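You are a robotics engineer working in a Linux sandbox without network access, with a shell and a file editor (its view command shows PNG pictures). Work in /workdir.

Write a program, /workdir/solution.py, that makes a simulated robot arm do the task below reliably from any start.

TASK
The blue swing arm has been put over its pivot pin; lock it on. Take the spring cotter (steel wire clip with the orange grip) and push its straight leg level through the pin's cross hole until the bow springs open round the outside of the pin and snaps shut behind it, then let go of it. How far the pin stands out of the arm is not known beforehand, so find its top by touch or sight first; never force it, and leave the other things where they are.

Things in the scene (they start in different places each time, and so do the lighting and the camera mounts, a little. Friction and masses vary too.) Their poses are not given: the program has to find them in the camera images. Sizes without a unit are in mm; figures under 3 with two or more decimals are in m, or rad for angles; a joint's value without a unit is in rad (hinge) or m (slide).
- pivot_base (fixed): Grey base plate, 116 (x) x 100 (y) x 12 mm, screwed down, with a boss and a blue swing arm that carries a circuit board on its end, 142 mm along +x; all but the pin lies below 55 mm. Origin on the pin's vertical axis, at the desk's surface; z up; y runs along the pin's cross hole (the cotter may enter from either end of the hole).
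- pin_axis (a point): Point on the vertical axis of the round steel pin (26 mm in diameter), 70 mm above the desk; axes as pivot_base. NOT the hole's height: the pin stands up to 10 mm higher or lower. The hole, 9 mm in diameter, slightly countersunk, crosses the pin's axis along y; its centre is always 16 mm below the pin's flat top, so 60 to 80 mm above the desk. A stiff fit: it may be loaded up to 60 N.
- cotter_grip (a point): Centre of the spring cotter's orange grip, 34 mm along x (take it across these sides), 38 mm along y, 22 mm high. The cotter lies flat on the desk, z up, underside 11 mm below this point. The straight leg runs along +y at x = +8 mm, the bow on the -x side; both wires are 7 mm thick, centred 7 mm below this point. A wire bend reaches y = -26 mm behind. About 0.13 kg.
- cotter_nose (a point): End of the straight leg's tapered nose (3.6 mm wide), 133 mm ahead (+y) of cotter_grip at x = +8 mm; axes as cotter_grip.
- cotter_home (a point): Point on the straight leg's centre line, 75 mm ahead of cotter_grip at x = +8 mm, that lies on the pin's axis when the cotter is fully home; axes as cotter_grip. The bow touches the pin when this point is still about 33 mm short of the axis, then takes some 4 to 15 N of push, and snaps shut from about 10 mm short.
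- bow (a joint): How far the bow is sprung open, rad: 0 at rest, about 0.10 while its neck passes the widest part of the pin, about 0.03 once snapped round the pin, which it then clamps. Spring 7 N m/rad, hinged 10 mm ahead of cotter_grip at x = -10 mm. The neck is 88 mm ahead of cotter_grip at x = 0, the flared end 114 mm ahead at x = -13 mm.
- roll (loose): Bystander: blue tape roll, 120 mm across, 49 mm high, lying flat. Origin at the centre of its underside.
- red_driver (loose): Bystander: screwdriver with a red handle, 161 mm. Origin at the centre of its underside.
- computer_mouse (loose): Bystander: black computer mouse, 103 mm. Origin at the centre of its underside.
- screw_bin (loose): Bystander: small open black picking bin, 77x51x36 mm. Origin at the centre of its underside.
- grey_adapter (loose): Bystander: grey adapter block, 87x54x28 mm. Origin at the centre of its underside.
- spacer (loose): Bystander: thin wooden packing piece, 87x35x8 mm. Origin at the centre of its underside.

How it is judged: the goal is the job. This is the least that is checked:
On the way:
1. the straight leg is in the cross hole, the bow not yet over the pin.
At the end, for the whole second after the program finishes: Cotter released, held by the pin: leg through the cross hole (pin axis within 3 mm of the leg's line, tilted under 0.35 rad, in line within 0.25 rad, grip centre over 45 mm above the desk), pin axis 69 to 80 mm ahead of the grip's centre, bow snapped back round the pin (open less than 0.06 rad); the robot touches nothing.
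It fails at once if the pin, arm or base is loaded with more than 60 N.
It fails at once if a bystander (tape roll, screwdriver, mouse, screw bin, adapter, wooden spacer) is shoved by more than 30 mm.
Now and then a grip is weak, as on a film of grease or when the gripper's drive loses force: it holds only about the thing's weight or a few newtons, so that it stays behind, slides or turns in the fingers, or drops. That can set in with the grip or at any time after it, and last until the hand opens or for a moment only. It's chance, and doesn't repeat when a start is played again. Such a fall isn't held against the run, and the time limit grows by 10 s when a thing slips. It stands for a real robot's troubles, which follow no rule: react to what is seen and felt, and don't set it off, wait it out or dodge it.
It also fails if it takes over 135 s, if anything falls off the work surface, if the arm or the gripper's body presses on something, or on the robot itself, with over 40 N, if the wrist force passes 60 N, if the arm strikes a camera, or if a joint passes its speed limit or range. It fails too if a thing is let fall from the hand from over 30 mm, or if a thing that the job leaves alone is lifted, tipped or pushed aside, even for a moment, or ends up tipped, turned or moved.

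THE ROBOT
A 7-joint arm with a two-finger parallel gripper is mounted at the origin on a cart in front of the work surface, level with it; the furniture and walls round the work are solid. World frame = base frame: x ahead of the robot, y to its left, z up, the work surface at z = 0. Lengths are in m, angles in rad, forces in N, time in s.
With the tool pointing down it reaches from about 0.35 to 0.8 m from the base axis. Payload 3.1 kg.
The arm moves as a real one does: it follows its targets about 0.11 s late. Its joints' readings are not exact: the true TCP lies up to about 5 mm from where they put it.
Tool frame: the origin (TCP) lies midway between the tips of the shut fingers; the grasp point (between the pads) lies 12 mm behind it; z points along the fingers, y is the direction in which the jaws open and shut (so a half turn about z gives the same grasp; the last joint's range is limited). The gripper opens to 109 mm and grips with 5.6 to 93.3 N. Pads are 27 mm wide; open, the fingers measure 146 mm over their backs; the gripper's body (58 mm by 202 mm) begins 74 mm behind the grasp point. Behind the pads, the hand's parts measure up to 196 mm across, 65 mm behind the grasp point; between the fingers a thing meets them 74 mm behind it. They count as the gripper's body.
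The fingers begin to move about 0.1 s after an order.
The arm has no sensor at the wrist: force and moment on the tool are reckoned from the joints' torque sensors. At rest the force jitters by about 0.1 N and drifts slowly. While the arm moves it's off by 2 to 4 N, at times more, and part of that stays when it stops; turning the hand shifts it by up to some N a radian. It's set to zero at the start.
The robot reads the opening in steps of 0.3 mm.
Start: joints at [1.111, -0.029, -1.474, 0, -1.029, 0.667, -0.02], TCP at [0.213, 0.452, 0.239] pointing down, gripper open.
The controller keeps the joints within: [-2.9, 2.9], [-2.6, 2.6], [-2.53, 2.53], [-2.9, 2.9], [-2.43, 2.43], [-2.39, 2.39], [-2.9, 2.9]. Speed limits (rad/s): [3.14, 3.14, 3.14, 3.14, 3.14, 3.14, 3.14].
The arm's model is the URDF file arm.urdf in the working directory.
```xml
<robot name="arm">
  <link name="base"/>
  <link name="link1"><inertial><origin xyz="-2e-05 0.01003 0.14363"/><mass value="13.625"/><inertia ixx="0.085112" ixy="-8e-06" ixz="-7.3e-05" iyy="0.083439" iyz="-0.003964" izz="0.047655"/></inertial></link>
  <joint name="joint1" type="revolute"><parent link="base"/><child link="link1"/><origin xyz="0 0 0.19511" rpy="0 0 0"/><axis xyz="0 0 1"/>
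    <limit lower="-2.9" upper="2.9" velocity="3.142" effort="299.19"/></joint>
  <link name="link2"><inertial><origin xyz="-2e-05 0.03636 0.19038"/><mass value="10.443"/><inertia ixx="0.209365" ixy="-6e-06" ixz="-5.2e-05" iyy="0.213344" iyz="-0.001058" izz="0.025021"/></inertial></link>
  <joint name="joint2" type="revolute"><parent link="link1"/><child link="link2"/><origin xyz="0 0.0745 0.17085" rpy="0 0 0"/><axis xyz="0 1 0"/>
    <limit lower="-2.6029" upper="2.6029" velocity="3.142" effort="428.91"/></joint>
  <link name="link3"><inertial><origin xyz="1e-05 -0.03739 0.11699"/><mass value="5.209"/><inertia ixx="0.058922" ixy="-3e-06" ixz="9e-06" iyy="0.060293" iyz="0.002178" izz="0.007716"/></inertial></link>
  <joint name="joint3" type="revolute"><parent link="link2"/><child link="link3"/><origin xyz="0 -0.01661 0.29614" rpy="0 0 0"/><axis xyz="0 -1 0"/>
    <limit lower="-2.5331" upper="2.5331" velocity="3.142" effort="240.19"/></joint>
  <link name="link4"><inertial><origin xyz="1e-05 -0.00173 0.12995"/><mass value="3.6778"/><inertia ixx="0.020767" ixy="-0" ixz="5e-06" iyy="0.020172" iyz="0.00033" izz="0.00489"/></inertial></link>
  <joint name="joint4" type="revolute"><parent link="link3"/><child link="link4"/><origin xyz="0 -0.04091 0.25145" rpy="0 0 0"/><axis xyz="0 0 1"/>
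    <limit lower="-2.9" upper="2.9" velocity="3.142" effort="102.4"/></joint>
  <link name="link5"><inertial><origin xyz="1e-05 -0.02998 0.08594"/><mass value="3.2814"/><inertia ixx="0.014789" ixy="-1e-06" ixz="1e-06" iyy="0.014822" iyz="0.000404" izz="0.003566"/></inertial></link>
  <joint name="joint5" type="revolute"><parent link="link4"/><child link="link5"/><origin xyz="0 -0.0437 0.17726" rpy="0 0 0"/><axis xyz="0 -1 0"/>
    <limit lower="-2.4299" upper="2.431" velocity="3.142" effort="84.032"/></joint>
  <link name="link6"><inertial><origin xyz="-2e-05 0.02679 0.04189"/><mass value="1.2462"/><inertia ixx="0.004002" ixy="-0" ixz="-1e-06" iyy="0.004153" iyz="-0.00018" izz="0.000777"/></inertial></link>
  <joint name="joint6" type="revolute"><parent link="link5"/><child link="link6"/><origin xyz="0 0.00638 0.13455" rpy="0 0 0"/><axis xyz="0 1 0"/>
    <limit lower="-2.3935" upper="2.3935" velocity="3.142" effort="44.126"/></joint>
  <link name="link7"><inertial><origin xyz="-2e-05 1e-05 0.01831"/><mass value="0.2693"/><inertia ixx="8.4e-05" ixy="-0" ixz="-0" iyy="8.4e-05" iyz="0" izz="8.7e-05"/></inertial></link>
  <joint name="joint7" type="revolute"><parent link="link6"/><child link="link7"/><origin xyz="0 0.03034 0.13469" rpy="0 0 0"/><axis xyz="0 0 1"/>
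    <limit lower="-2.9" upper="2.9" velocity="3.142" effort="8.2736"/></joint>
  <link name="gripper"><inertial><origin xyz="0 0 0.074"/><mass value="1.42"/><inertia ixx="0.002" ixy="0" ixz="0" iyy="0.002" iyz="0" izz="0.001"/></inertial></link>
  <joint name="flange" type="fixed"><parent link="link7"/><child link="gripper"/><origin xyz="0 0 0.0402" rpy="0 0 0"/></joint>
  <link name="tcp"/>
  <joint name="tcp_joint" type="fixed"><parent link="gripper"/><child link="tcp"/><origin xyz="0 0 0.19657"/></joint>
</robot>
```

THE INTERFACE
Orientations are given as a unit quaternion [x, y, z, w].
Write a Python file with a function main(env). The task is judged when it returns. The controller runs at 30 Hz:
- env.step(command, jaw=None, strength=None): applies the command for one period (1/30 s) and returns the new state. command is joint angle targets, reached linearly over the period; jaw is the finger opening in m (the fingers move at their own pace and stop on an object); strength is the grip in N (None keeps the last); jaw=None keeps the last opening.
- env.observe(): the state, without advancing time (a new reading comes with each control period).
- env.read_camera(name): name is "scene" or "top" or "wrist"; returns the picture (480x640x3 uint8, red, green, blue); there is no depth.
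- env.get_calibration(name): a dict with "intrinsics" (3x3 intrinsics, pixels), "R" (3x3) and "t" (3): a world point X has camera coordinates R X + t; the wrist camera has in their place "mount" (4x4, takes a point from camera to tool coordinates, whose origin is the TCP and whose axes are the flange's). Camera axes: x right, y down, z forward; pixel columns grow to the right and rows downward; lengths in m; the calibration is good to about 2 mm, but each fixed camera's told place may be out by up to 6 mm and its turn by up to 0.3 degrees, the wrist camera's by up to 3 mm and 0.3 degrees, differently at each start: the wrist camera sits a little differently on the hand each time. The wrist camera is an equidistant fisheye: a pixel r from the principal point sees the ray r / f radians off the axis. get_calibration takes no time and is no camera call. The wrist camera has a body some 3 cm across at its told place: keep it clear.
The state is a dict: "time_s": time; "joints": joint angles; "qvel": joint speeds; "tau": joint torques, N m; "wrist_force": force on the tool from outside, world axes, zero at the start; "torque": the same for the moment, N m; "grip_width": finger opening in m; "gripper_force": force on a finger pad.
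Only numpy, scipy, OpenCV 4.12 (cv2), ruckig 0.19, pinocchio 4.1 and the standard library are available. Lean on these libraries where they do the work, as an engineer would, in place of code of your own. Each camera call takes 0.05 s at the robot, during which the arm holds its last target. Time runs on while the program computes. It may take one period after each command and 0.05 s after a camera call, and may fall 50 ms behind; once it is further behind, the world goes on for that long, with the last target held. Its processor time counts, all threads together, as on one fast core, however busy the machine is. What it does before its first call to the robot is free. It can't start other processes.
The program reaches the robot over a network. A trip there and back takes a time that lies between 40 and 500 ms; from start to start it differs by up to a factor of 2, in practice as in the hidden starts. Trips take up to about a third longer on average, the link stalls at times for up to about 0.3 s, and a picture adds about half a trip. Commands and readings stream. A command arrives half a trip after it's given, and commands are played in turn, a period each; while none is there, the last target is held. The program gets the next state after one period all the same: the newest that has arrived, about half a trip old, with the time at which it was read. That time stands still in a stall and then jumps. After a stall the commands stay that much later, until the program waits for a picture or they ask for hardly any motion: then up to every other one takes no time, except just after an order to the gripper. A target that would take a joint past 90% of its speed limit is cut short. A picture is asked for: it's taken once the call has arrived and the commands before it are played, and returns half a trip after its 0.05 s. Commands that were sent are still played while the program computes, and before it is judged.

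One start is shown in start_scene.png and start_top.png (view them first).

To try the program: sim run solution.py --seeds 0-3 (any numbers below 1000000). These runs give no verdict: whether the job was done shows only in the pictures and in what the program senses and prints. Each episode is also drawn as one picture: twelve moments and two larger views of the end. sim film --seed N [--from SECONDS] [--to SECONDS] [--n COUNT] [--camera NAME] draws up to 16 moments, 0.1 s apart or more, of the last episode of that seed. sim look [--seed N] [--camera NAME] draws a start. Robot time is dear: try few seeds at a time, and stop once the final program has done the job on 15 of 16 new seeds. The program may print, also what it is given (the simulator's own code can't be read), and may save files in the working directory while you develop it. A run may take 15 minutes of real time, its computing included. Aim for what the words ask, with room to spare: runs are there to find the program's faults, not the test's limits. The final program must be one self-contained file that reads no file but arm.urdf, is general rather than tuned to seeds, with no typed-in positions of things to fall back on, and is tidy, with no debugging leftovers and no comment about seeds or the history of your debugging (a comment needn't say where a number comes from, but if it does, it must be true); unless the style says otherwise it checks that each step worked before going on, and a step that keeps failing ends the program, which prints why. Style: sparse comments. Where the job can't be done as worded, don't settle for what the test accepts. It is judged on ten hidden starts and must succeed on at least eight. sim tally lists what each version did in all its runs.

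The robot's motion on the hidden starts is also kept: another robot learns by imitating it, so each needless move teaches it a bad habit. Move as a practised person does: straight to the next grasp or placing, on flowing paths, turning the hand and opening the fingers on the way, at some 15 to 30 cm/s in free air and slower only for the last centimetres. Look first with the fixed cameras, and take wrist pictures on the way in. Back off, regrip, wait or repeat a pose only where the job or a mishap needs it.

View /workdir/start_scene.png

View /workdir/start_top.png

```bash
cd /workdir; ls -la; sim --help; sim run --help; sim look --help; sim film --help; nproc; python3 -c "import sys;print(sys.version)"; pip list 2>/dev/null
```

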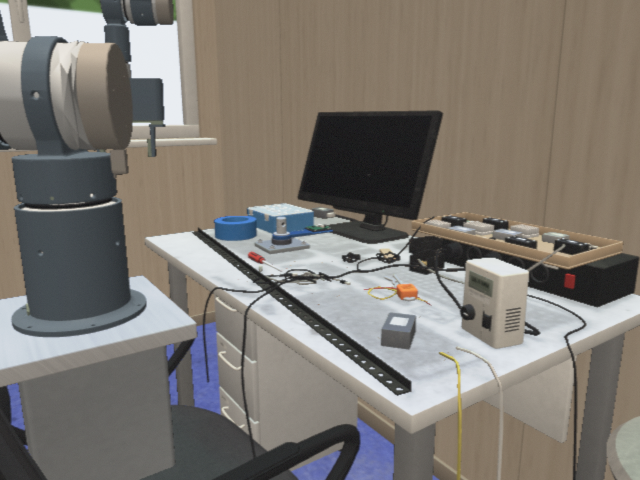

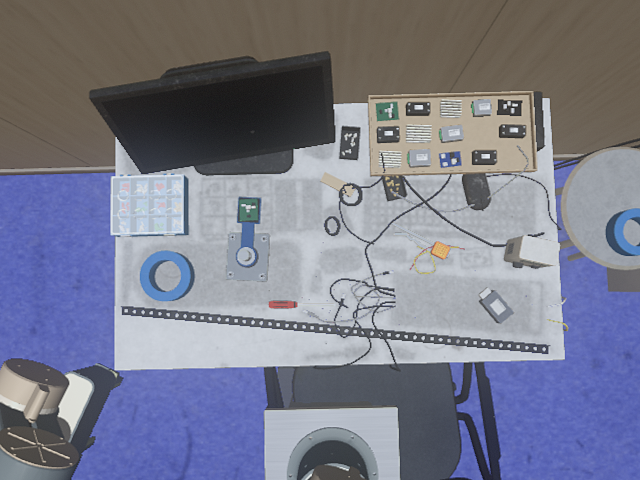

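```text
total 820
drwxr-xr-x  3 agent agent   4096 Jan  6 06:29 .
drwxr-xr-x 23 root  root    4096 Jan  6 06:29 ..
-rw-r--r--  1 agent agent   3497 Jan  1  1970 arm.urdf
drwxr-xr-x  2 agent agent   4096 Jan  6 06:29 pics
-rw-r--r--  1 agent agent 408556 Jan  1  1970 start_scene.png
-rw-r--r--  1 agent agent 410059 Jan  1  1970 start_top.png
usage: sim [-h] {run,look,film,tally} ...

positional arguments:
  {run,look,film,tally}

options:
  -h, --help            show this help message and exit
usage: sim run [-h] [--seeds SEEDS] [--film] program

positional arguments:
  program

options:
  -h, --help     show this help message and exit
  --seeds SEEDS
  --film
usage: sim look [-h] [--seed SEED] [--camera CAMERA]

options:
  -h, --help       show this help message and exit
  --seed SEED
  --camera CAMERA
usage: sim film [-h] [--seed SEED] [--from START] [--to STOP] [--n N]
                [--camera CAMERA]

options:
  -h, --help       show this help message and exit
  --seed SEED
  --from START
  --to STOP
  --n N
  --camera CAMERA
4
3.13.15 (main, Aug  5 2026, 12:25:43) [GCC 15.3.0]
```

```bash
cd /workdir; mkdir -p d; cat > cap.py <<'E'
import numpy as np, cv2, pickle, time, os
def main(env):
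    s=env.observe(); print(s)
    d={}
    for n in ("top","scene","wrist"):
        d[n]=env.read_camera(n); d['c'+n]=env.get_calibration(n); print(n,d['c'+n], env.observe()['time_s'])
    d['s']=s
    k=len([f for f in os.listdir('d') if f.startswith('cap')])
    pickle.dump(d,open(f'd/cap{k}.pkl','wb'))
E
sim run cap.py --seeds 0; ls d pics; sim look --seed 1 --camera top; ls pics
```

```text
seed 0: ran (3.42 s)
  peaks (forces smoothed over 0.04 s; joint_speed as a share of its limit): {'wrist_N': 0.05, 'joint_speed': 0.0}
  printed:
    {'time_s': 0.0, 'joints': array([ 1.11098184e+00, -2.17410678e-02, -1.47455694e+00,  1.39138894e-03,
           -1.03178181e+00,  6.67292462e-01, -1.99824976e-02]), 'qvel': array([-1.13306716e-03, -3.68925875e-04, -7.29614098e-05, -2.24117092e-04,
            1.29835287e-03,  2.82160672e-03,  2.17539419e-04]), 'tau': array([-1.43510830e-02, -4.94104770e+01,  5.30574640e+01, -2.62465271e+00,
            3.83541127e+00, -1.31889292e-01,  1.87586297e-02]), 'wrist_force': array([0., 0., 0.]), 'torque': array([-0.00441276, -0.00285434, -0.0066375 ]), 'gripper_force': 0.0, 'grip_width': 0.109383}
    top {'intrinsics': array([[567.23843877,   0.        , 319.14757438],
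           [  0.        , 567.23843877, 241.74629726],
           [  0.        ,   0.        ,   1.        ]]), 'R': array([[ 0.00268132, -0.99999513,  0.00159708],
           [-0.99723268, -0.00279256, -0.07429116],
           [ 0.07429526, -0.00139346, -0.99723531]]), 't': array([0.02768584, 0.54829159, 1.34573786])} 0.4917
    scene {'intrinsics': array([[506.64913413,   0.        , 320.15399643],
           [  0.        , 506.64913413, 234.5668133 ],
           [  0.        ,   0.        ,   1.        ]]), 'R': array([[ 0.81212296, -0.5826344 , -0.03151905],
           [-0.143593  , -0.14721032, -0.97862668],
           [ 0.56554164,  0.79929111, -0.2032151 ]]), 't': array([-0.42204623,  0.1458929 ,  0.88806777])} 1.1917
    wrist {'intrinsics': array([[408.36118331,   0.        , 318.83602444],
           [  0.        , 408.36118331, 242.10698594],
           [  0.        ,   0.        ,   1.        ]]), 'mount': array([[ 2.99551908e-04,  9.59204902e-01,  2.82711631e-01,
            -8.45264179e-02],
           [-9.99999762e-01,  4.62821689e-04, -5.10728885e-04,
            -1.50763028e-02],
           [-6.20738725e-04, -2.82711411e-01,  9.59204813e-01,
            -1.75942983e-01],
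           [ 0.00000000e+00,  0.00000000e+00,  0.00000000e+00,
             1.00000000e+00]])} 1.9
1 run
d:
cap0.pkl

pics:
picture: /workdir/pics/look_1.png
look_1.png
```

```bash
cd /workdir; sim run cap.py --seeds 1-7 | grep -E "seed|\)\}? [0-9.]+$"; python3 -c "
import pickle,cv2,numpy as np
T=[];
for k in range(8):
    d=pickle.load(open(f'd/cap{k}.pkl','rb'))
    T.append(cv2.resize(d['top'][150:380,100:580,::-1],None,fx=2,fy=2,interpolation=cv2.INTER_CUBIC))
    R,t=d['ctop']['R'],d['ctop']['t'];print(-R.T@t, -d['cscene']['R'].T@d['cscene']['t'],d['ctop']['intrinsics'][0,0],d['cwrist']['intrinsics'][0,0],d['cwrist']['mount'][:3,3])
cv2.imwrite('d/a.png',np.vstack([np.hstack(T[i:i+2]) for i in range(0,8,2)]))
cv2.imwrite('d/w.png',d['wrist'][...,::-1])
"; ls pics
```

View /workdir/d/a.png

View /workdir/d/w.png

```text
seed 1: ran (3.7 s)
           [ 0.04972941, -0.0065375 , -0.99874133]]), 't': array([0.02131854, 0.51416935, 1.35441732])} 0.55
           [ 0.5717451 ,  0.79353224, -0.20836057]]), 't': array([-0.43569768,  0.13733224,  0.8618632 ])} 1.35
             1.00000000e+00]])} 2.15
seed 2: ran (3.68 s)
           [ 0.07162613,  0.00287786, -0.9974274 ]]), 't': array([0.03262155, 0.53170572, 1.37243722])} 0.55
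           [ 0.56913653,  0.79411131, -0.2132389 ]]), 't': array([-0.42861291,  0.12946388,  0.89155877])} 1.3417
             1.00000000e+00]])} 2.1333
seed 3: ran (3.71 s)
           [ 0.0575116 ,  0.00253579, -0.99834162]]), 't': array([0.02262481, 0.52766266, 1.37388566])} 0.55
           [ 0.55760943,  0.80367924, -0.20777726]]), 't': array([-0.4199393 ,  0.13117726,  0.8832853 ])} 1.35
             1.00000000e+00]])} 2.1583
seed 4: ran (3.39 s)
           [ 0.07758121, -0.00748994, -0.9969579 ]]), 't': array([0.02725377, 0.55309695, 1.335928  ])} 0.4833
           [ 0.57056081,  0.78686238, -0.23517646]]), 't': array([-0.43225237,  0.13152867,  0.8685565 ])} 1.175
             1.00000000e+00]])} 1.875
seed 5: ran (3.26 s)
           [ 0.08395876, -0.00392788, -0.99646149]]), 't': array([0.02457756, 0.53795281, 1.36583697])} 0.4583
           [ 0.58054982,  0.79161803, -0.19053295]]), 't': array([-0.4260161 ,  0.15855104,  0.85442177])} 1.1083
             1.00000000e+00]])} 1.7583
seed 6: ran (3.42 s)
           [ 0.06900429,  0.00454006, -0.99760603]]), 't': array([-0.00544621,  0.52549581,  1.37034968])} 0.4917
           [ 0.56726208,  0.79598605, -0.21123434]]), 't': array([-0.42388702,  0.16634754,  0.86052401])} 1.1917
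             1.00000000e+00]])} 1.9
seed 7: ran (3.15 s)
           [ 0.05442581, -0.02916783, -0.99809171]]), 't': array([-0.00189009,  0.52142572,  1.34775214])} 0.4333
           [ 0.59124398,  0.7852123 , -0.184044  ]]), 't': array([-0.43446429,  0.15636585,  0.87482788])} 1.05
             1.00000000e+00]])} 1.6667
[0.44671812 0.03109208 1.38270632] [-0.13853667 -0.93424638  0.30994098] 567.238438774131 408.3611833140057 [-0.08452642 -0.0150763  -0.17594298]
[0.44649435 0.02040148 1.37822257] [-0.12236557 -0.91586155  0.31261012] 567.238438774131 408.3611833140057 [-0.08452678 -0.01507445 -0.17594762]
[0.44801658 0.01245079 1.40200845] [-0.13364865 -0.92287022  0.32279715] 567.238438774131 408.3611833140057 [-0.08452483 -0.01507479 -0.17594596]
[0.44837869 0.01959937 1.37474909] [-0.12768486 -0.91140793  0.33401266] 567.238438774131 408.3611833140057 [-0.08452893 -0.01507474 -0.17594785]
[0.43276627 0.01287692 1.40709154] [-0.14320163 -0.93454635  0.31853314] 567.238438774131 408.3611833140057 [-0.08452056 -0.01507128 -0.17595269]
[0.4472171  0.03062954 1.37382054] [-0.15173321 -0.92763005  0.30824154] 567.238438774131 408.3611833140057 [-0.08453035 -0.01507358 -0.17595131]
[0.4217669  0.01916501 1.40614839] [-0.13352574 -0.90621439  0.31242769] 567.238438774131 408.3611833140057 [-0.08452018 -0.01507242 -0.17594973]
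[4.29656194e-01 1.23691100e-03 1.40336302e+00] [-0.12094435 -0.90572583  0.33598582] 567.238438774131 408.3611833140057 [-0.08452667 -0.01507468 -0.17594701]
look_1.png
```

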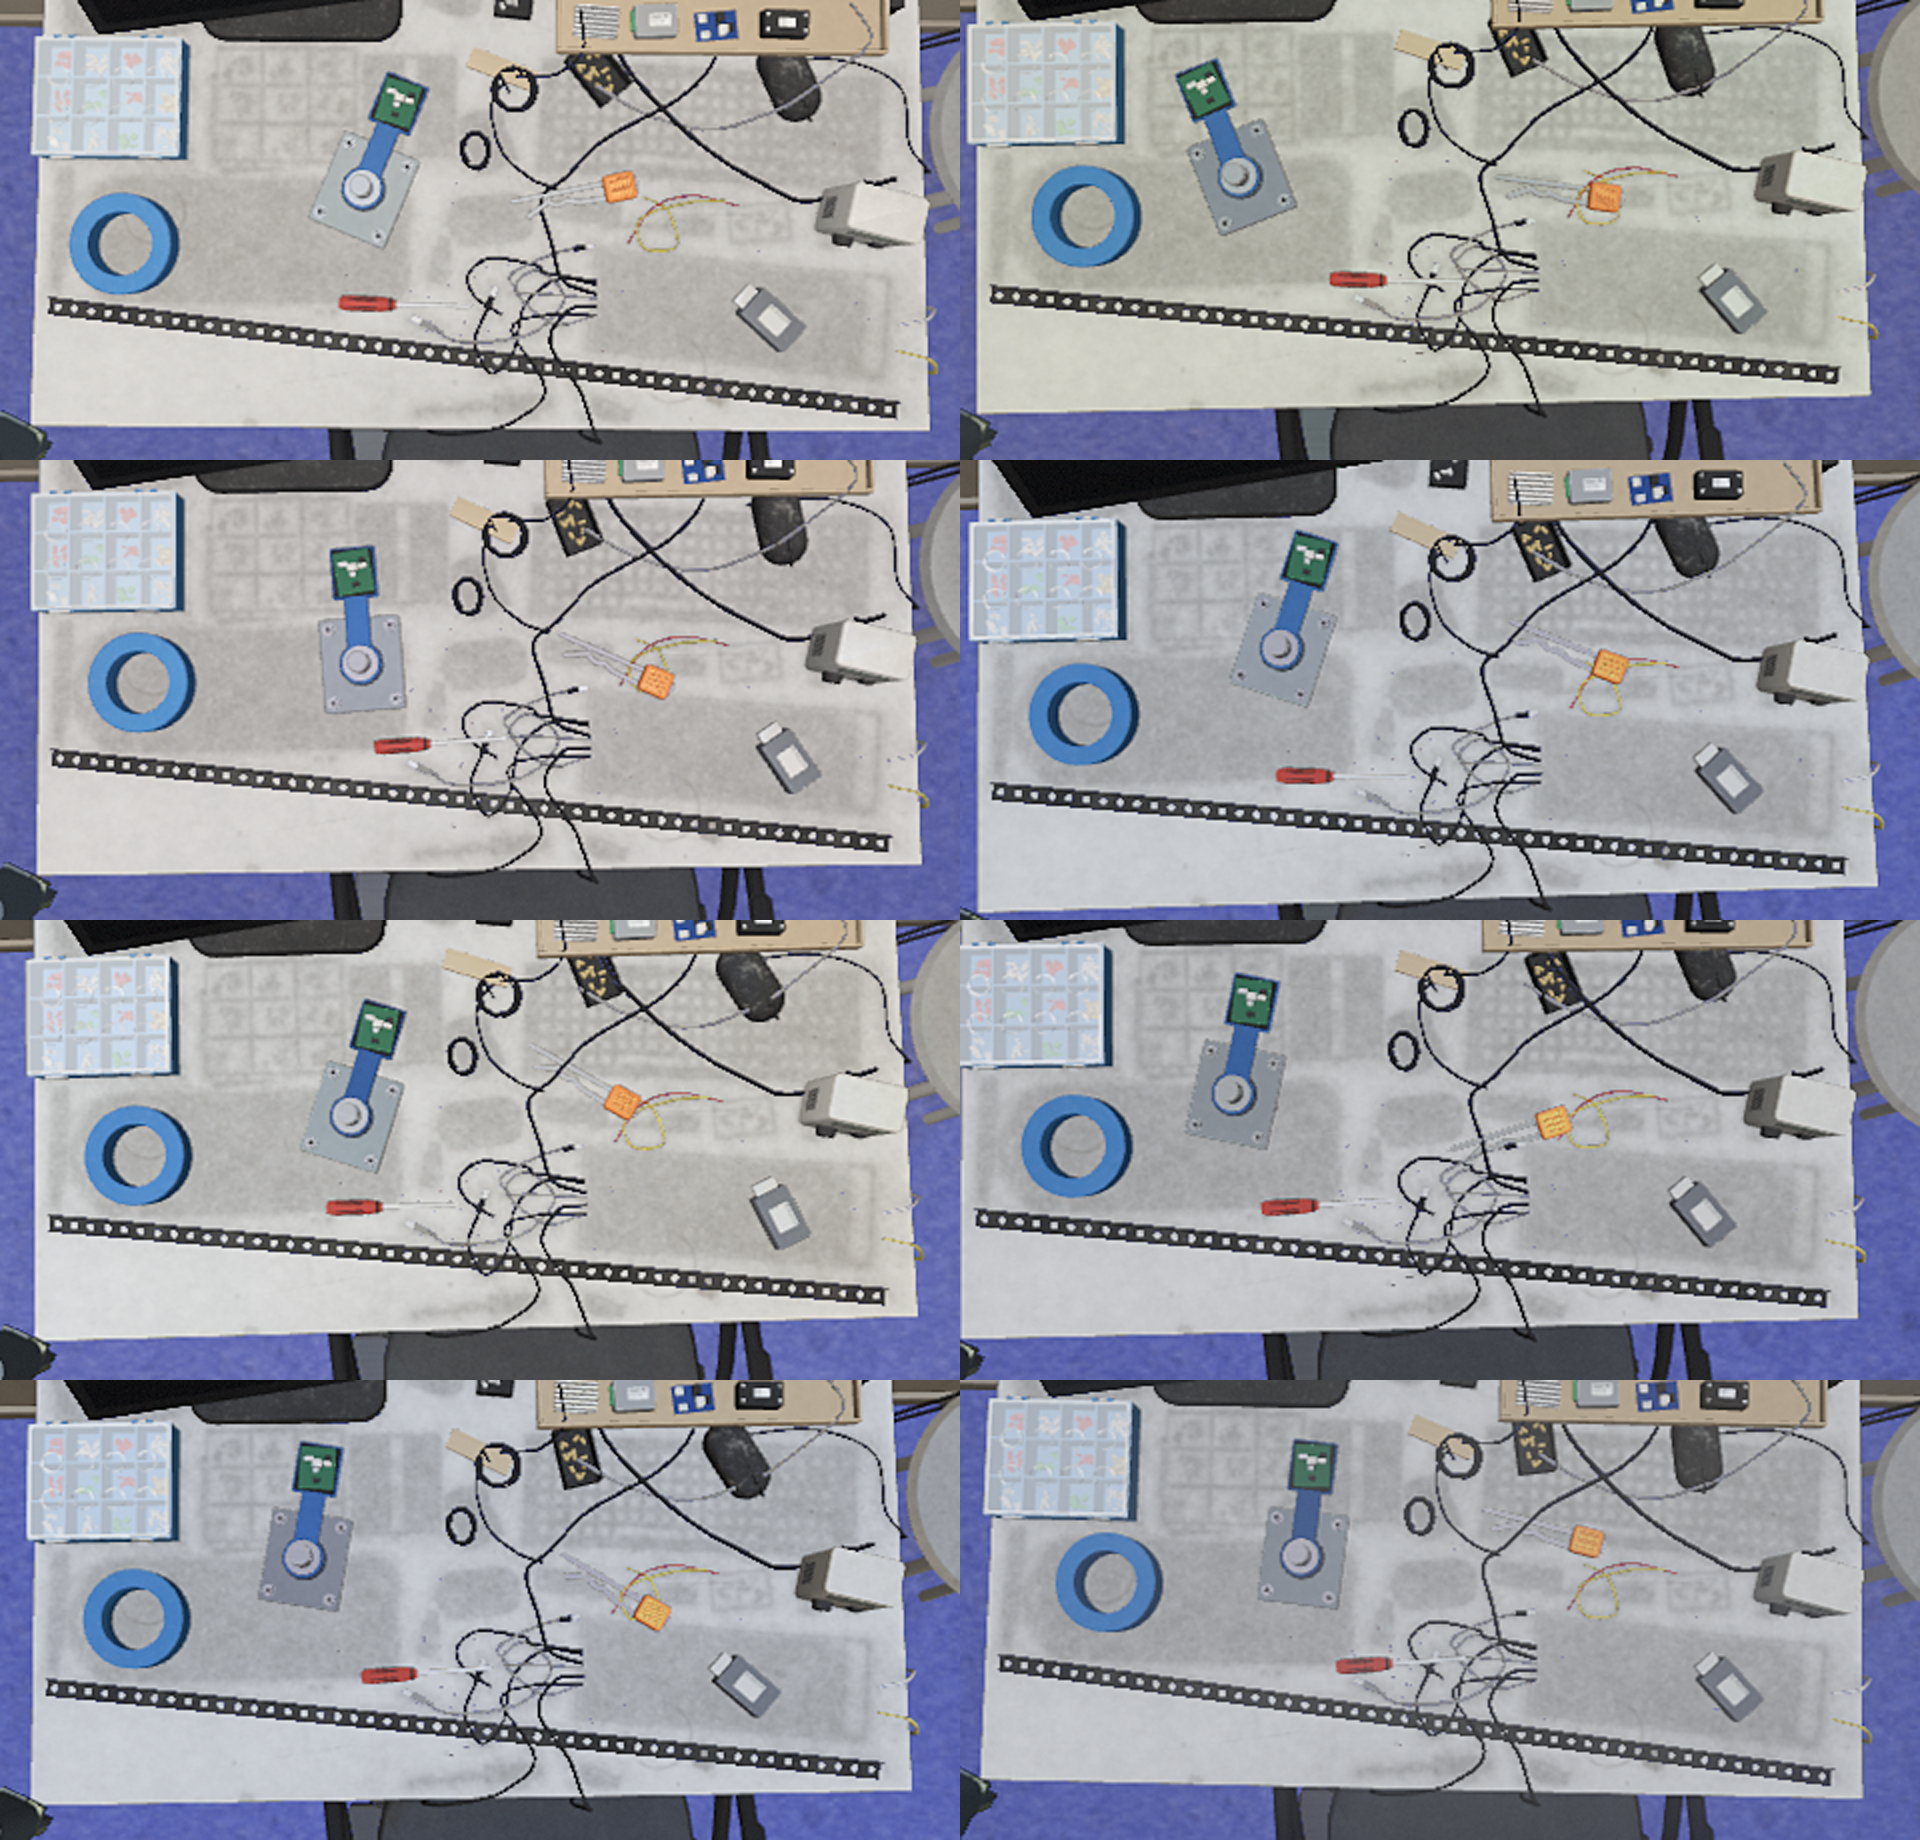

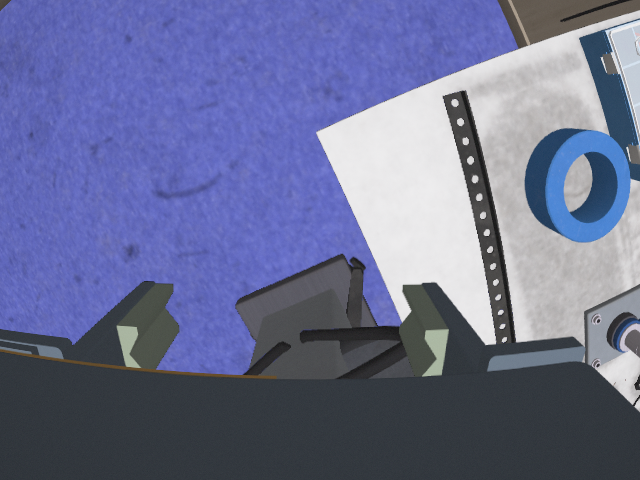

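```bash
cd /workdir; cat > lib0.py <<'E'
import numpy as np, cv2, pickle, time, os
import pinocchio as pin
from scipy.spatial.transform import Rotation as Rot
M=pin.buildModelFromUrdf('arm.urdf'); D=M.createData(); TCP=M.getFrameId('tcp')
def fk(q):
    pin.framesForwardKinematics(M,D,np.asarray(q,float)); return D.oMf[TCP].homogeneous.copy()
QN=np.array([0,0,-1.47,0,-1.03,0.67,0])
def ik(T,q,n=4):
    q=q.copy()
    for i in range(n):
        C=fk(q); J=pin.computeFrameJacobian(M,D,q,TCP,pin.LOCAL_WORLD_ALIGNED)
        e=np.r_[T[:3,3]-C[:3,3],pin.log3(T[:3,:3]@C[:3,:3].T)]
        q+=J.T@np.linalg.solve(J@J.T+1e-6*np.eye(6),e)
    return q
def hand(p,yaw,tilt):
    f=np.array([-np.sin(yaw),np.cos(yaw),0]);u=np.array([0,0,1.])
    z=-u*np.cos(tilt)+f*np.sin(tilt); x=-f*np.cos(tilt)-u*np.sin(tilt)
    T=np.eye(4);T[:3,:3]=np.c_[x,np.cross(z,x),z];T[:3,3]=p;return T
def onplane(c,uv,z):
    d=c['R'].T@np.linalg.solve(c['intrinsics'],[uv[0],uv[1],1]);o=-c['R'].T@c['t'];return o+d*(z-o[2])/d[2]
def rough(img,c):
    h=cv2.cvtColor(img,cv2.COLOR_RGB2HSV)
    def blobs(lo,hi,z):
        m=cv2.morphologyEx(cv2.inRange(h,lo,hi),cv2.MORPH_OPEN,np.ones((3,3)))
        n,l,s,ce=cv2.connectedComponentsWithStats(m)
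        return [(s[i,4],onplane(c,ce[i],z)) for i in range(1,n)]
    o=max([b for b in blobs((5,120,180),(25,255,255),.022) if .35<b[1][0]<.7 and abs(b[1][1])<.4],key=lambda b:b[0])[1]
    g=max([b for b in blobs((60,90,50),(90,255,255),.05) if .35<b[1][0]<.75 and 0<b[1][1]<.4],key=lambda b:b[0])[1]
    return o,g
class A:
    def __init__(s,env):
        s.env=env;s.q=env.observe()['joints'].copy();s.log=[];s.pics=[]
    def step(s,q,**k):
        s.q=q;st=s.env.step(q,**k);s.log.append((q,st));return st
    def move(s,T,v=.2,**k):
        C=fk(s.q);w=pin.log3(T[:3,:3]@C[:3,:3].T);d=T[:3,3]-C[:3,3]
        n=int(30*max(.6,1.5*np.linalg.norm(d)/v,1.5*np.linalg.norm(w)/1.))
        for i in range(1,n+1):
            u=i/n;u=u**3*(10-15*u+6*u*u);X=np.eye(4);X[:3,3]=C[:3,3]+u*d;X[:3,:3]=pin.exp3(u*w)@C[:3,:3]
            s.step(ik(X,s.q),**k)
    def hold(s,t,**k):
        for i in range(int(t*30)): s.step(s.q,**k)
    def pic(s,n='wrist'):
        im=s.env.read_camera(n);st=s.env.observe();s.pics.append((n,im,s.q.copy(),st));return im
    def save(s,name):
        pickle.dump(dict(pics=s.pics,log=s.log,cal={n:s.env.get_calibration(n) for n in('top','scene','wrist')}),open(name,'wb'))
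E
python3 -c "
from lib0 import *
q=np.array([1.111, -0.029, -1.474, 0, -1.029, 0.667, -0.02]);print(fk(q).round(3))
for k in range(8):
    d=pickle.load(open(f'd/cap{k}.pkl','rb'));print(rough(d['top'],d['ctop']), (d['s']['joints']-q).round(4))
C=fk(q)
for T in [hand([.52,.1,.2],0,.4),hand([.52,-.22,.02],.5,.4),hand([.52,-.22,.02],-.5,.4),hand([.52,.1,.07],.4,.4)]:
    for u in np.linspace(0,1,30):
        X=np.eye(4);X[:3,3]=C[:3,3]+u*(T[:3,3]-C[:3,3]);X[:3,:3]=pin.exp3(u*pin.log3(T[:3,:3]@C[:3,:3].T))@C[:3,:3];q=ik(X,q)
    C=T;print(q.round(2))
"
cat lib0.py > e1.py; cat >> e1.py <<'E'
def main(env):
    a=A(env);im=a.pic('top');o,g=rough(im,env.get_calibration('top'))
    yaw=-.33
    p=g-.115*np.array([np.cos(yaw),np.sin(yaw),0]);p[2]=0
    f=np.array([-np.sin(yaw),np.cos(yaw),0]);z=np.array([0,0,1.])
    for T in [hand(p+.2*z-.03*f,yaw,.4),hand(p+.13*z-.04*f,yaw,0),hand(p+.10*z-.06*f,yaw,.7),hand(p+.08*z-.15*f,yaw,.45),hand(p+.08*z-.15*f,yaw,.9),
       hand(o+.12*z,.2,.45),hand(o+.04*z+[0,.04,0],.2,0),hand(o+.04*z,.2,.45),hand(o+.05*z+[0.02,.06,0],1.2,.5)]:
        a.move(T);a.hold(.4);a.pic()
    a.hold(1,jaw=0.034);a.pic();a.pic('scene')
    a.save('d/e1.pkl')
E
sim run e1.py --seeds 0; python3 -c "
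import pickle,cv2,numpy as np
d=pickle.load(open('d/e1.pkl','rb'));I=[p[1][...,::-1] for p in d['pics']]
cv2.imwrite('d/a.png',np.vstack([np.hstack(I[i:i+3]) for i in range(0,12,3)]))"
```

View /workdir/d/a.png

```text
[[-0.426 -0.905  0.     0.213]
 [-0.905  0.426  0.001  0.453]
 [-0.001 -0.    -1.     0.239]
 [ 0.     0.     0.     1.   ]]
(array([ 0.5458334 , -0.18814244,  0.022     ]), array([0.63208092, 0.08173502, 0.05      ])) [-0.      0.0073 -0.0006  0.0014 -0.0028  0.0003  0.    ]
(array([ 0.49416112, -0.23487865,  0.022     ]), array([0.61776634, 0.23500553, 0.05      ])) [-0.      0.0073 -0.0006  0.0014 -0.0028  0.0003 -0.    ]
(array([ 0.47880288, -0.24759467,  0.022     ]), array([0.60243761, 0.11691282, 0.05      ])) [-0.      0.0073 -0.0006  0.0014 -0.0028  0.0003  0.    ]
(array([ 0.51910252, -0.2426894 ,  0.022     ]), array([0.64387467, 0.1168244 , 0.05      ])) [-0.      0.0073 -0.0006  0.0014 -0.0028  0.0003 -0.    ]
(array([ 0.52855644, -0.2069491 ,  0.022     ]), array([0.61288597, 0.09237107, 0.05      ])) [ 0.      0.0073 -0.0006  0.0014 -0.0028  0.0003  0.    ]
(array([ 0.49623949, -0.19405036,  0.022     ]), array([0.63077208, 0.16560255, 0.05      ])) [-0.      0.0073 -0.0006  0.0014 -0.0028  0.0003 -0.    ]
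(array([ 0.47425617, -0.24721175,  0.022     ]), array([0.64396493, 0.1610774 , 0.05      ])) [-0.      0.0073 -0.0006  0.0014 -0.0028  0.0003 -0.    ]
(array([ 0.55893707, -0.22179042,  0.022     ]), array([0.65982441, 0.12681689, 0.05      ])) [-0.      0.0073 -0.0006  0.0014 -0.0028  0.0003 -0.    ]
[-0.19  0.06 -1.54  0.39 -0.97  0.65 -1.75]
[-0.57  0.73 -1.09  0.19 -0.76  0.9  -2.66]
[-0.74  0.39 -1.56  0.4  -0.77  0.54 -1.94]
[-0.14  0.36 -1.48  0.34 -0.86  0.66 -2.16]
seed 0: ran (25.15 s)
  peaks (forces smoothed over 0.04 s; joint_speed as a share of its limit): {'wrist_N': 2.98, 'joint_speed': 0.53}
seed 0 drawn, picture: /workdir/pics/film_9_0.png
1 run
```

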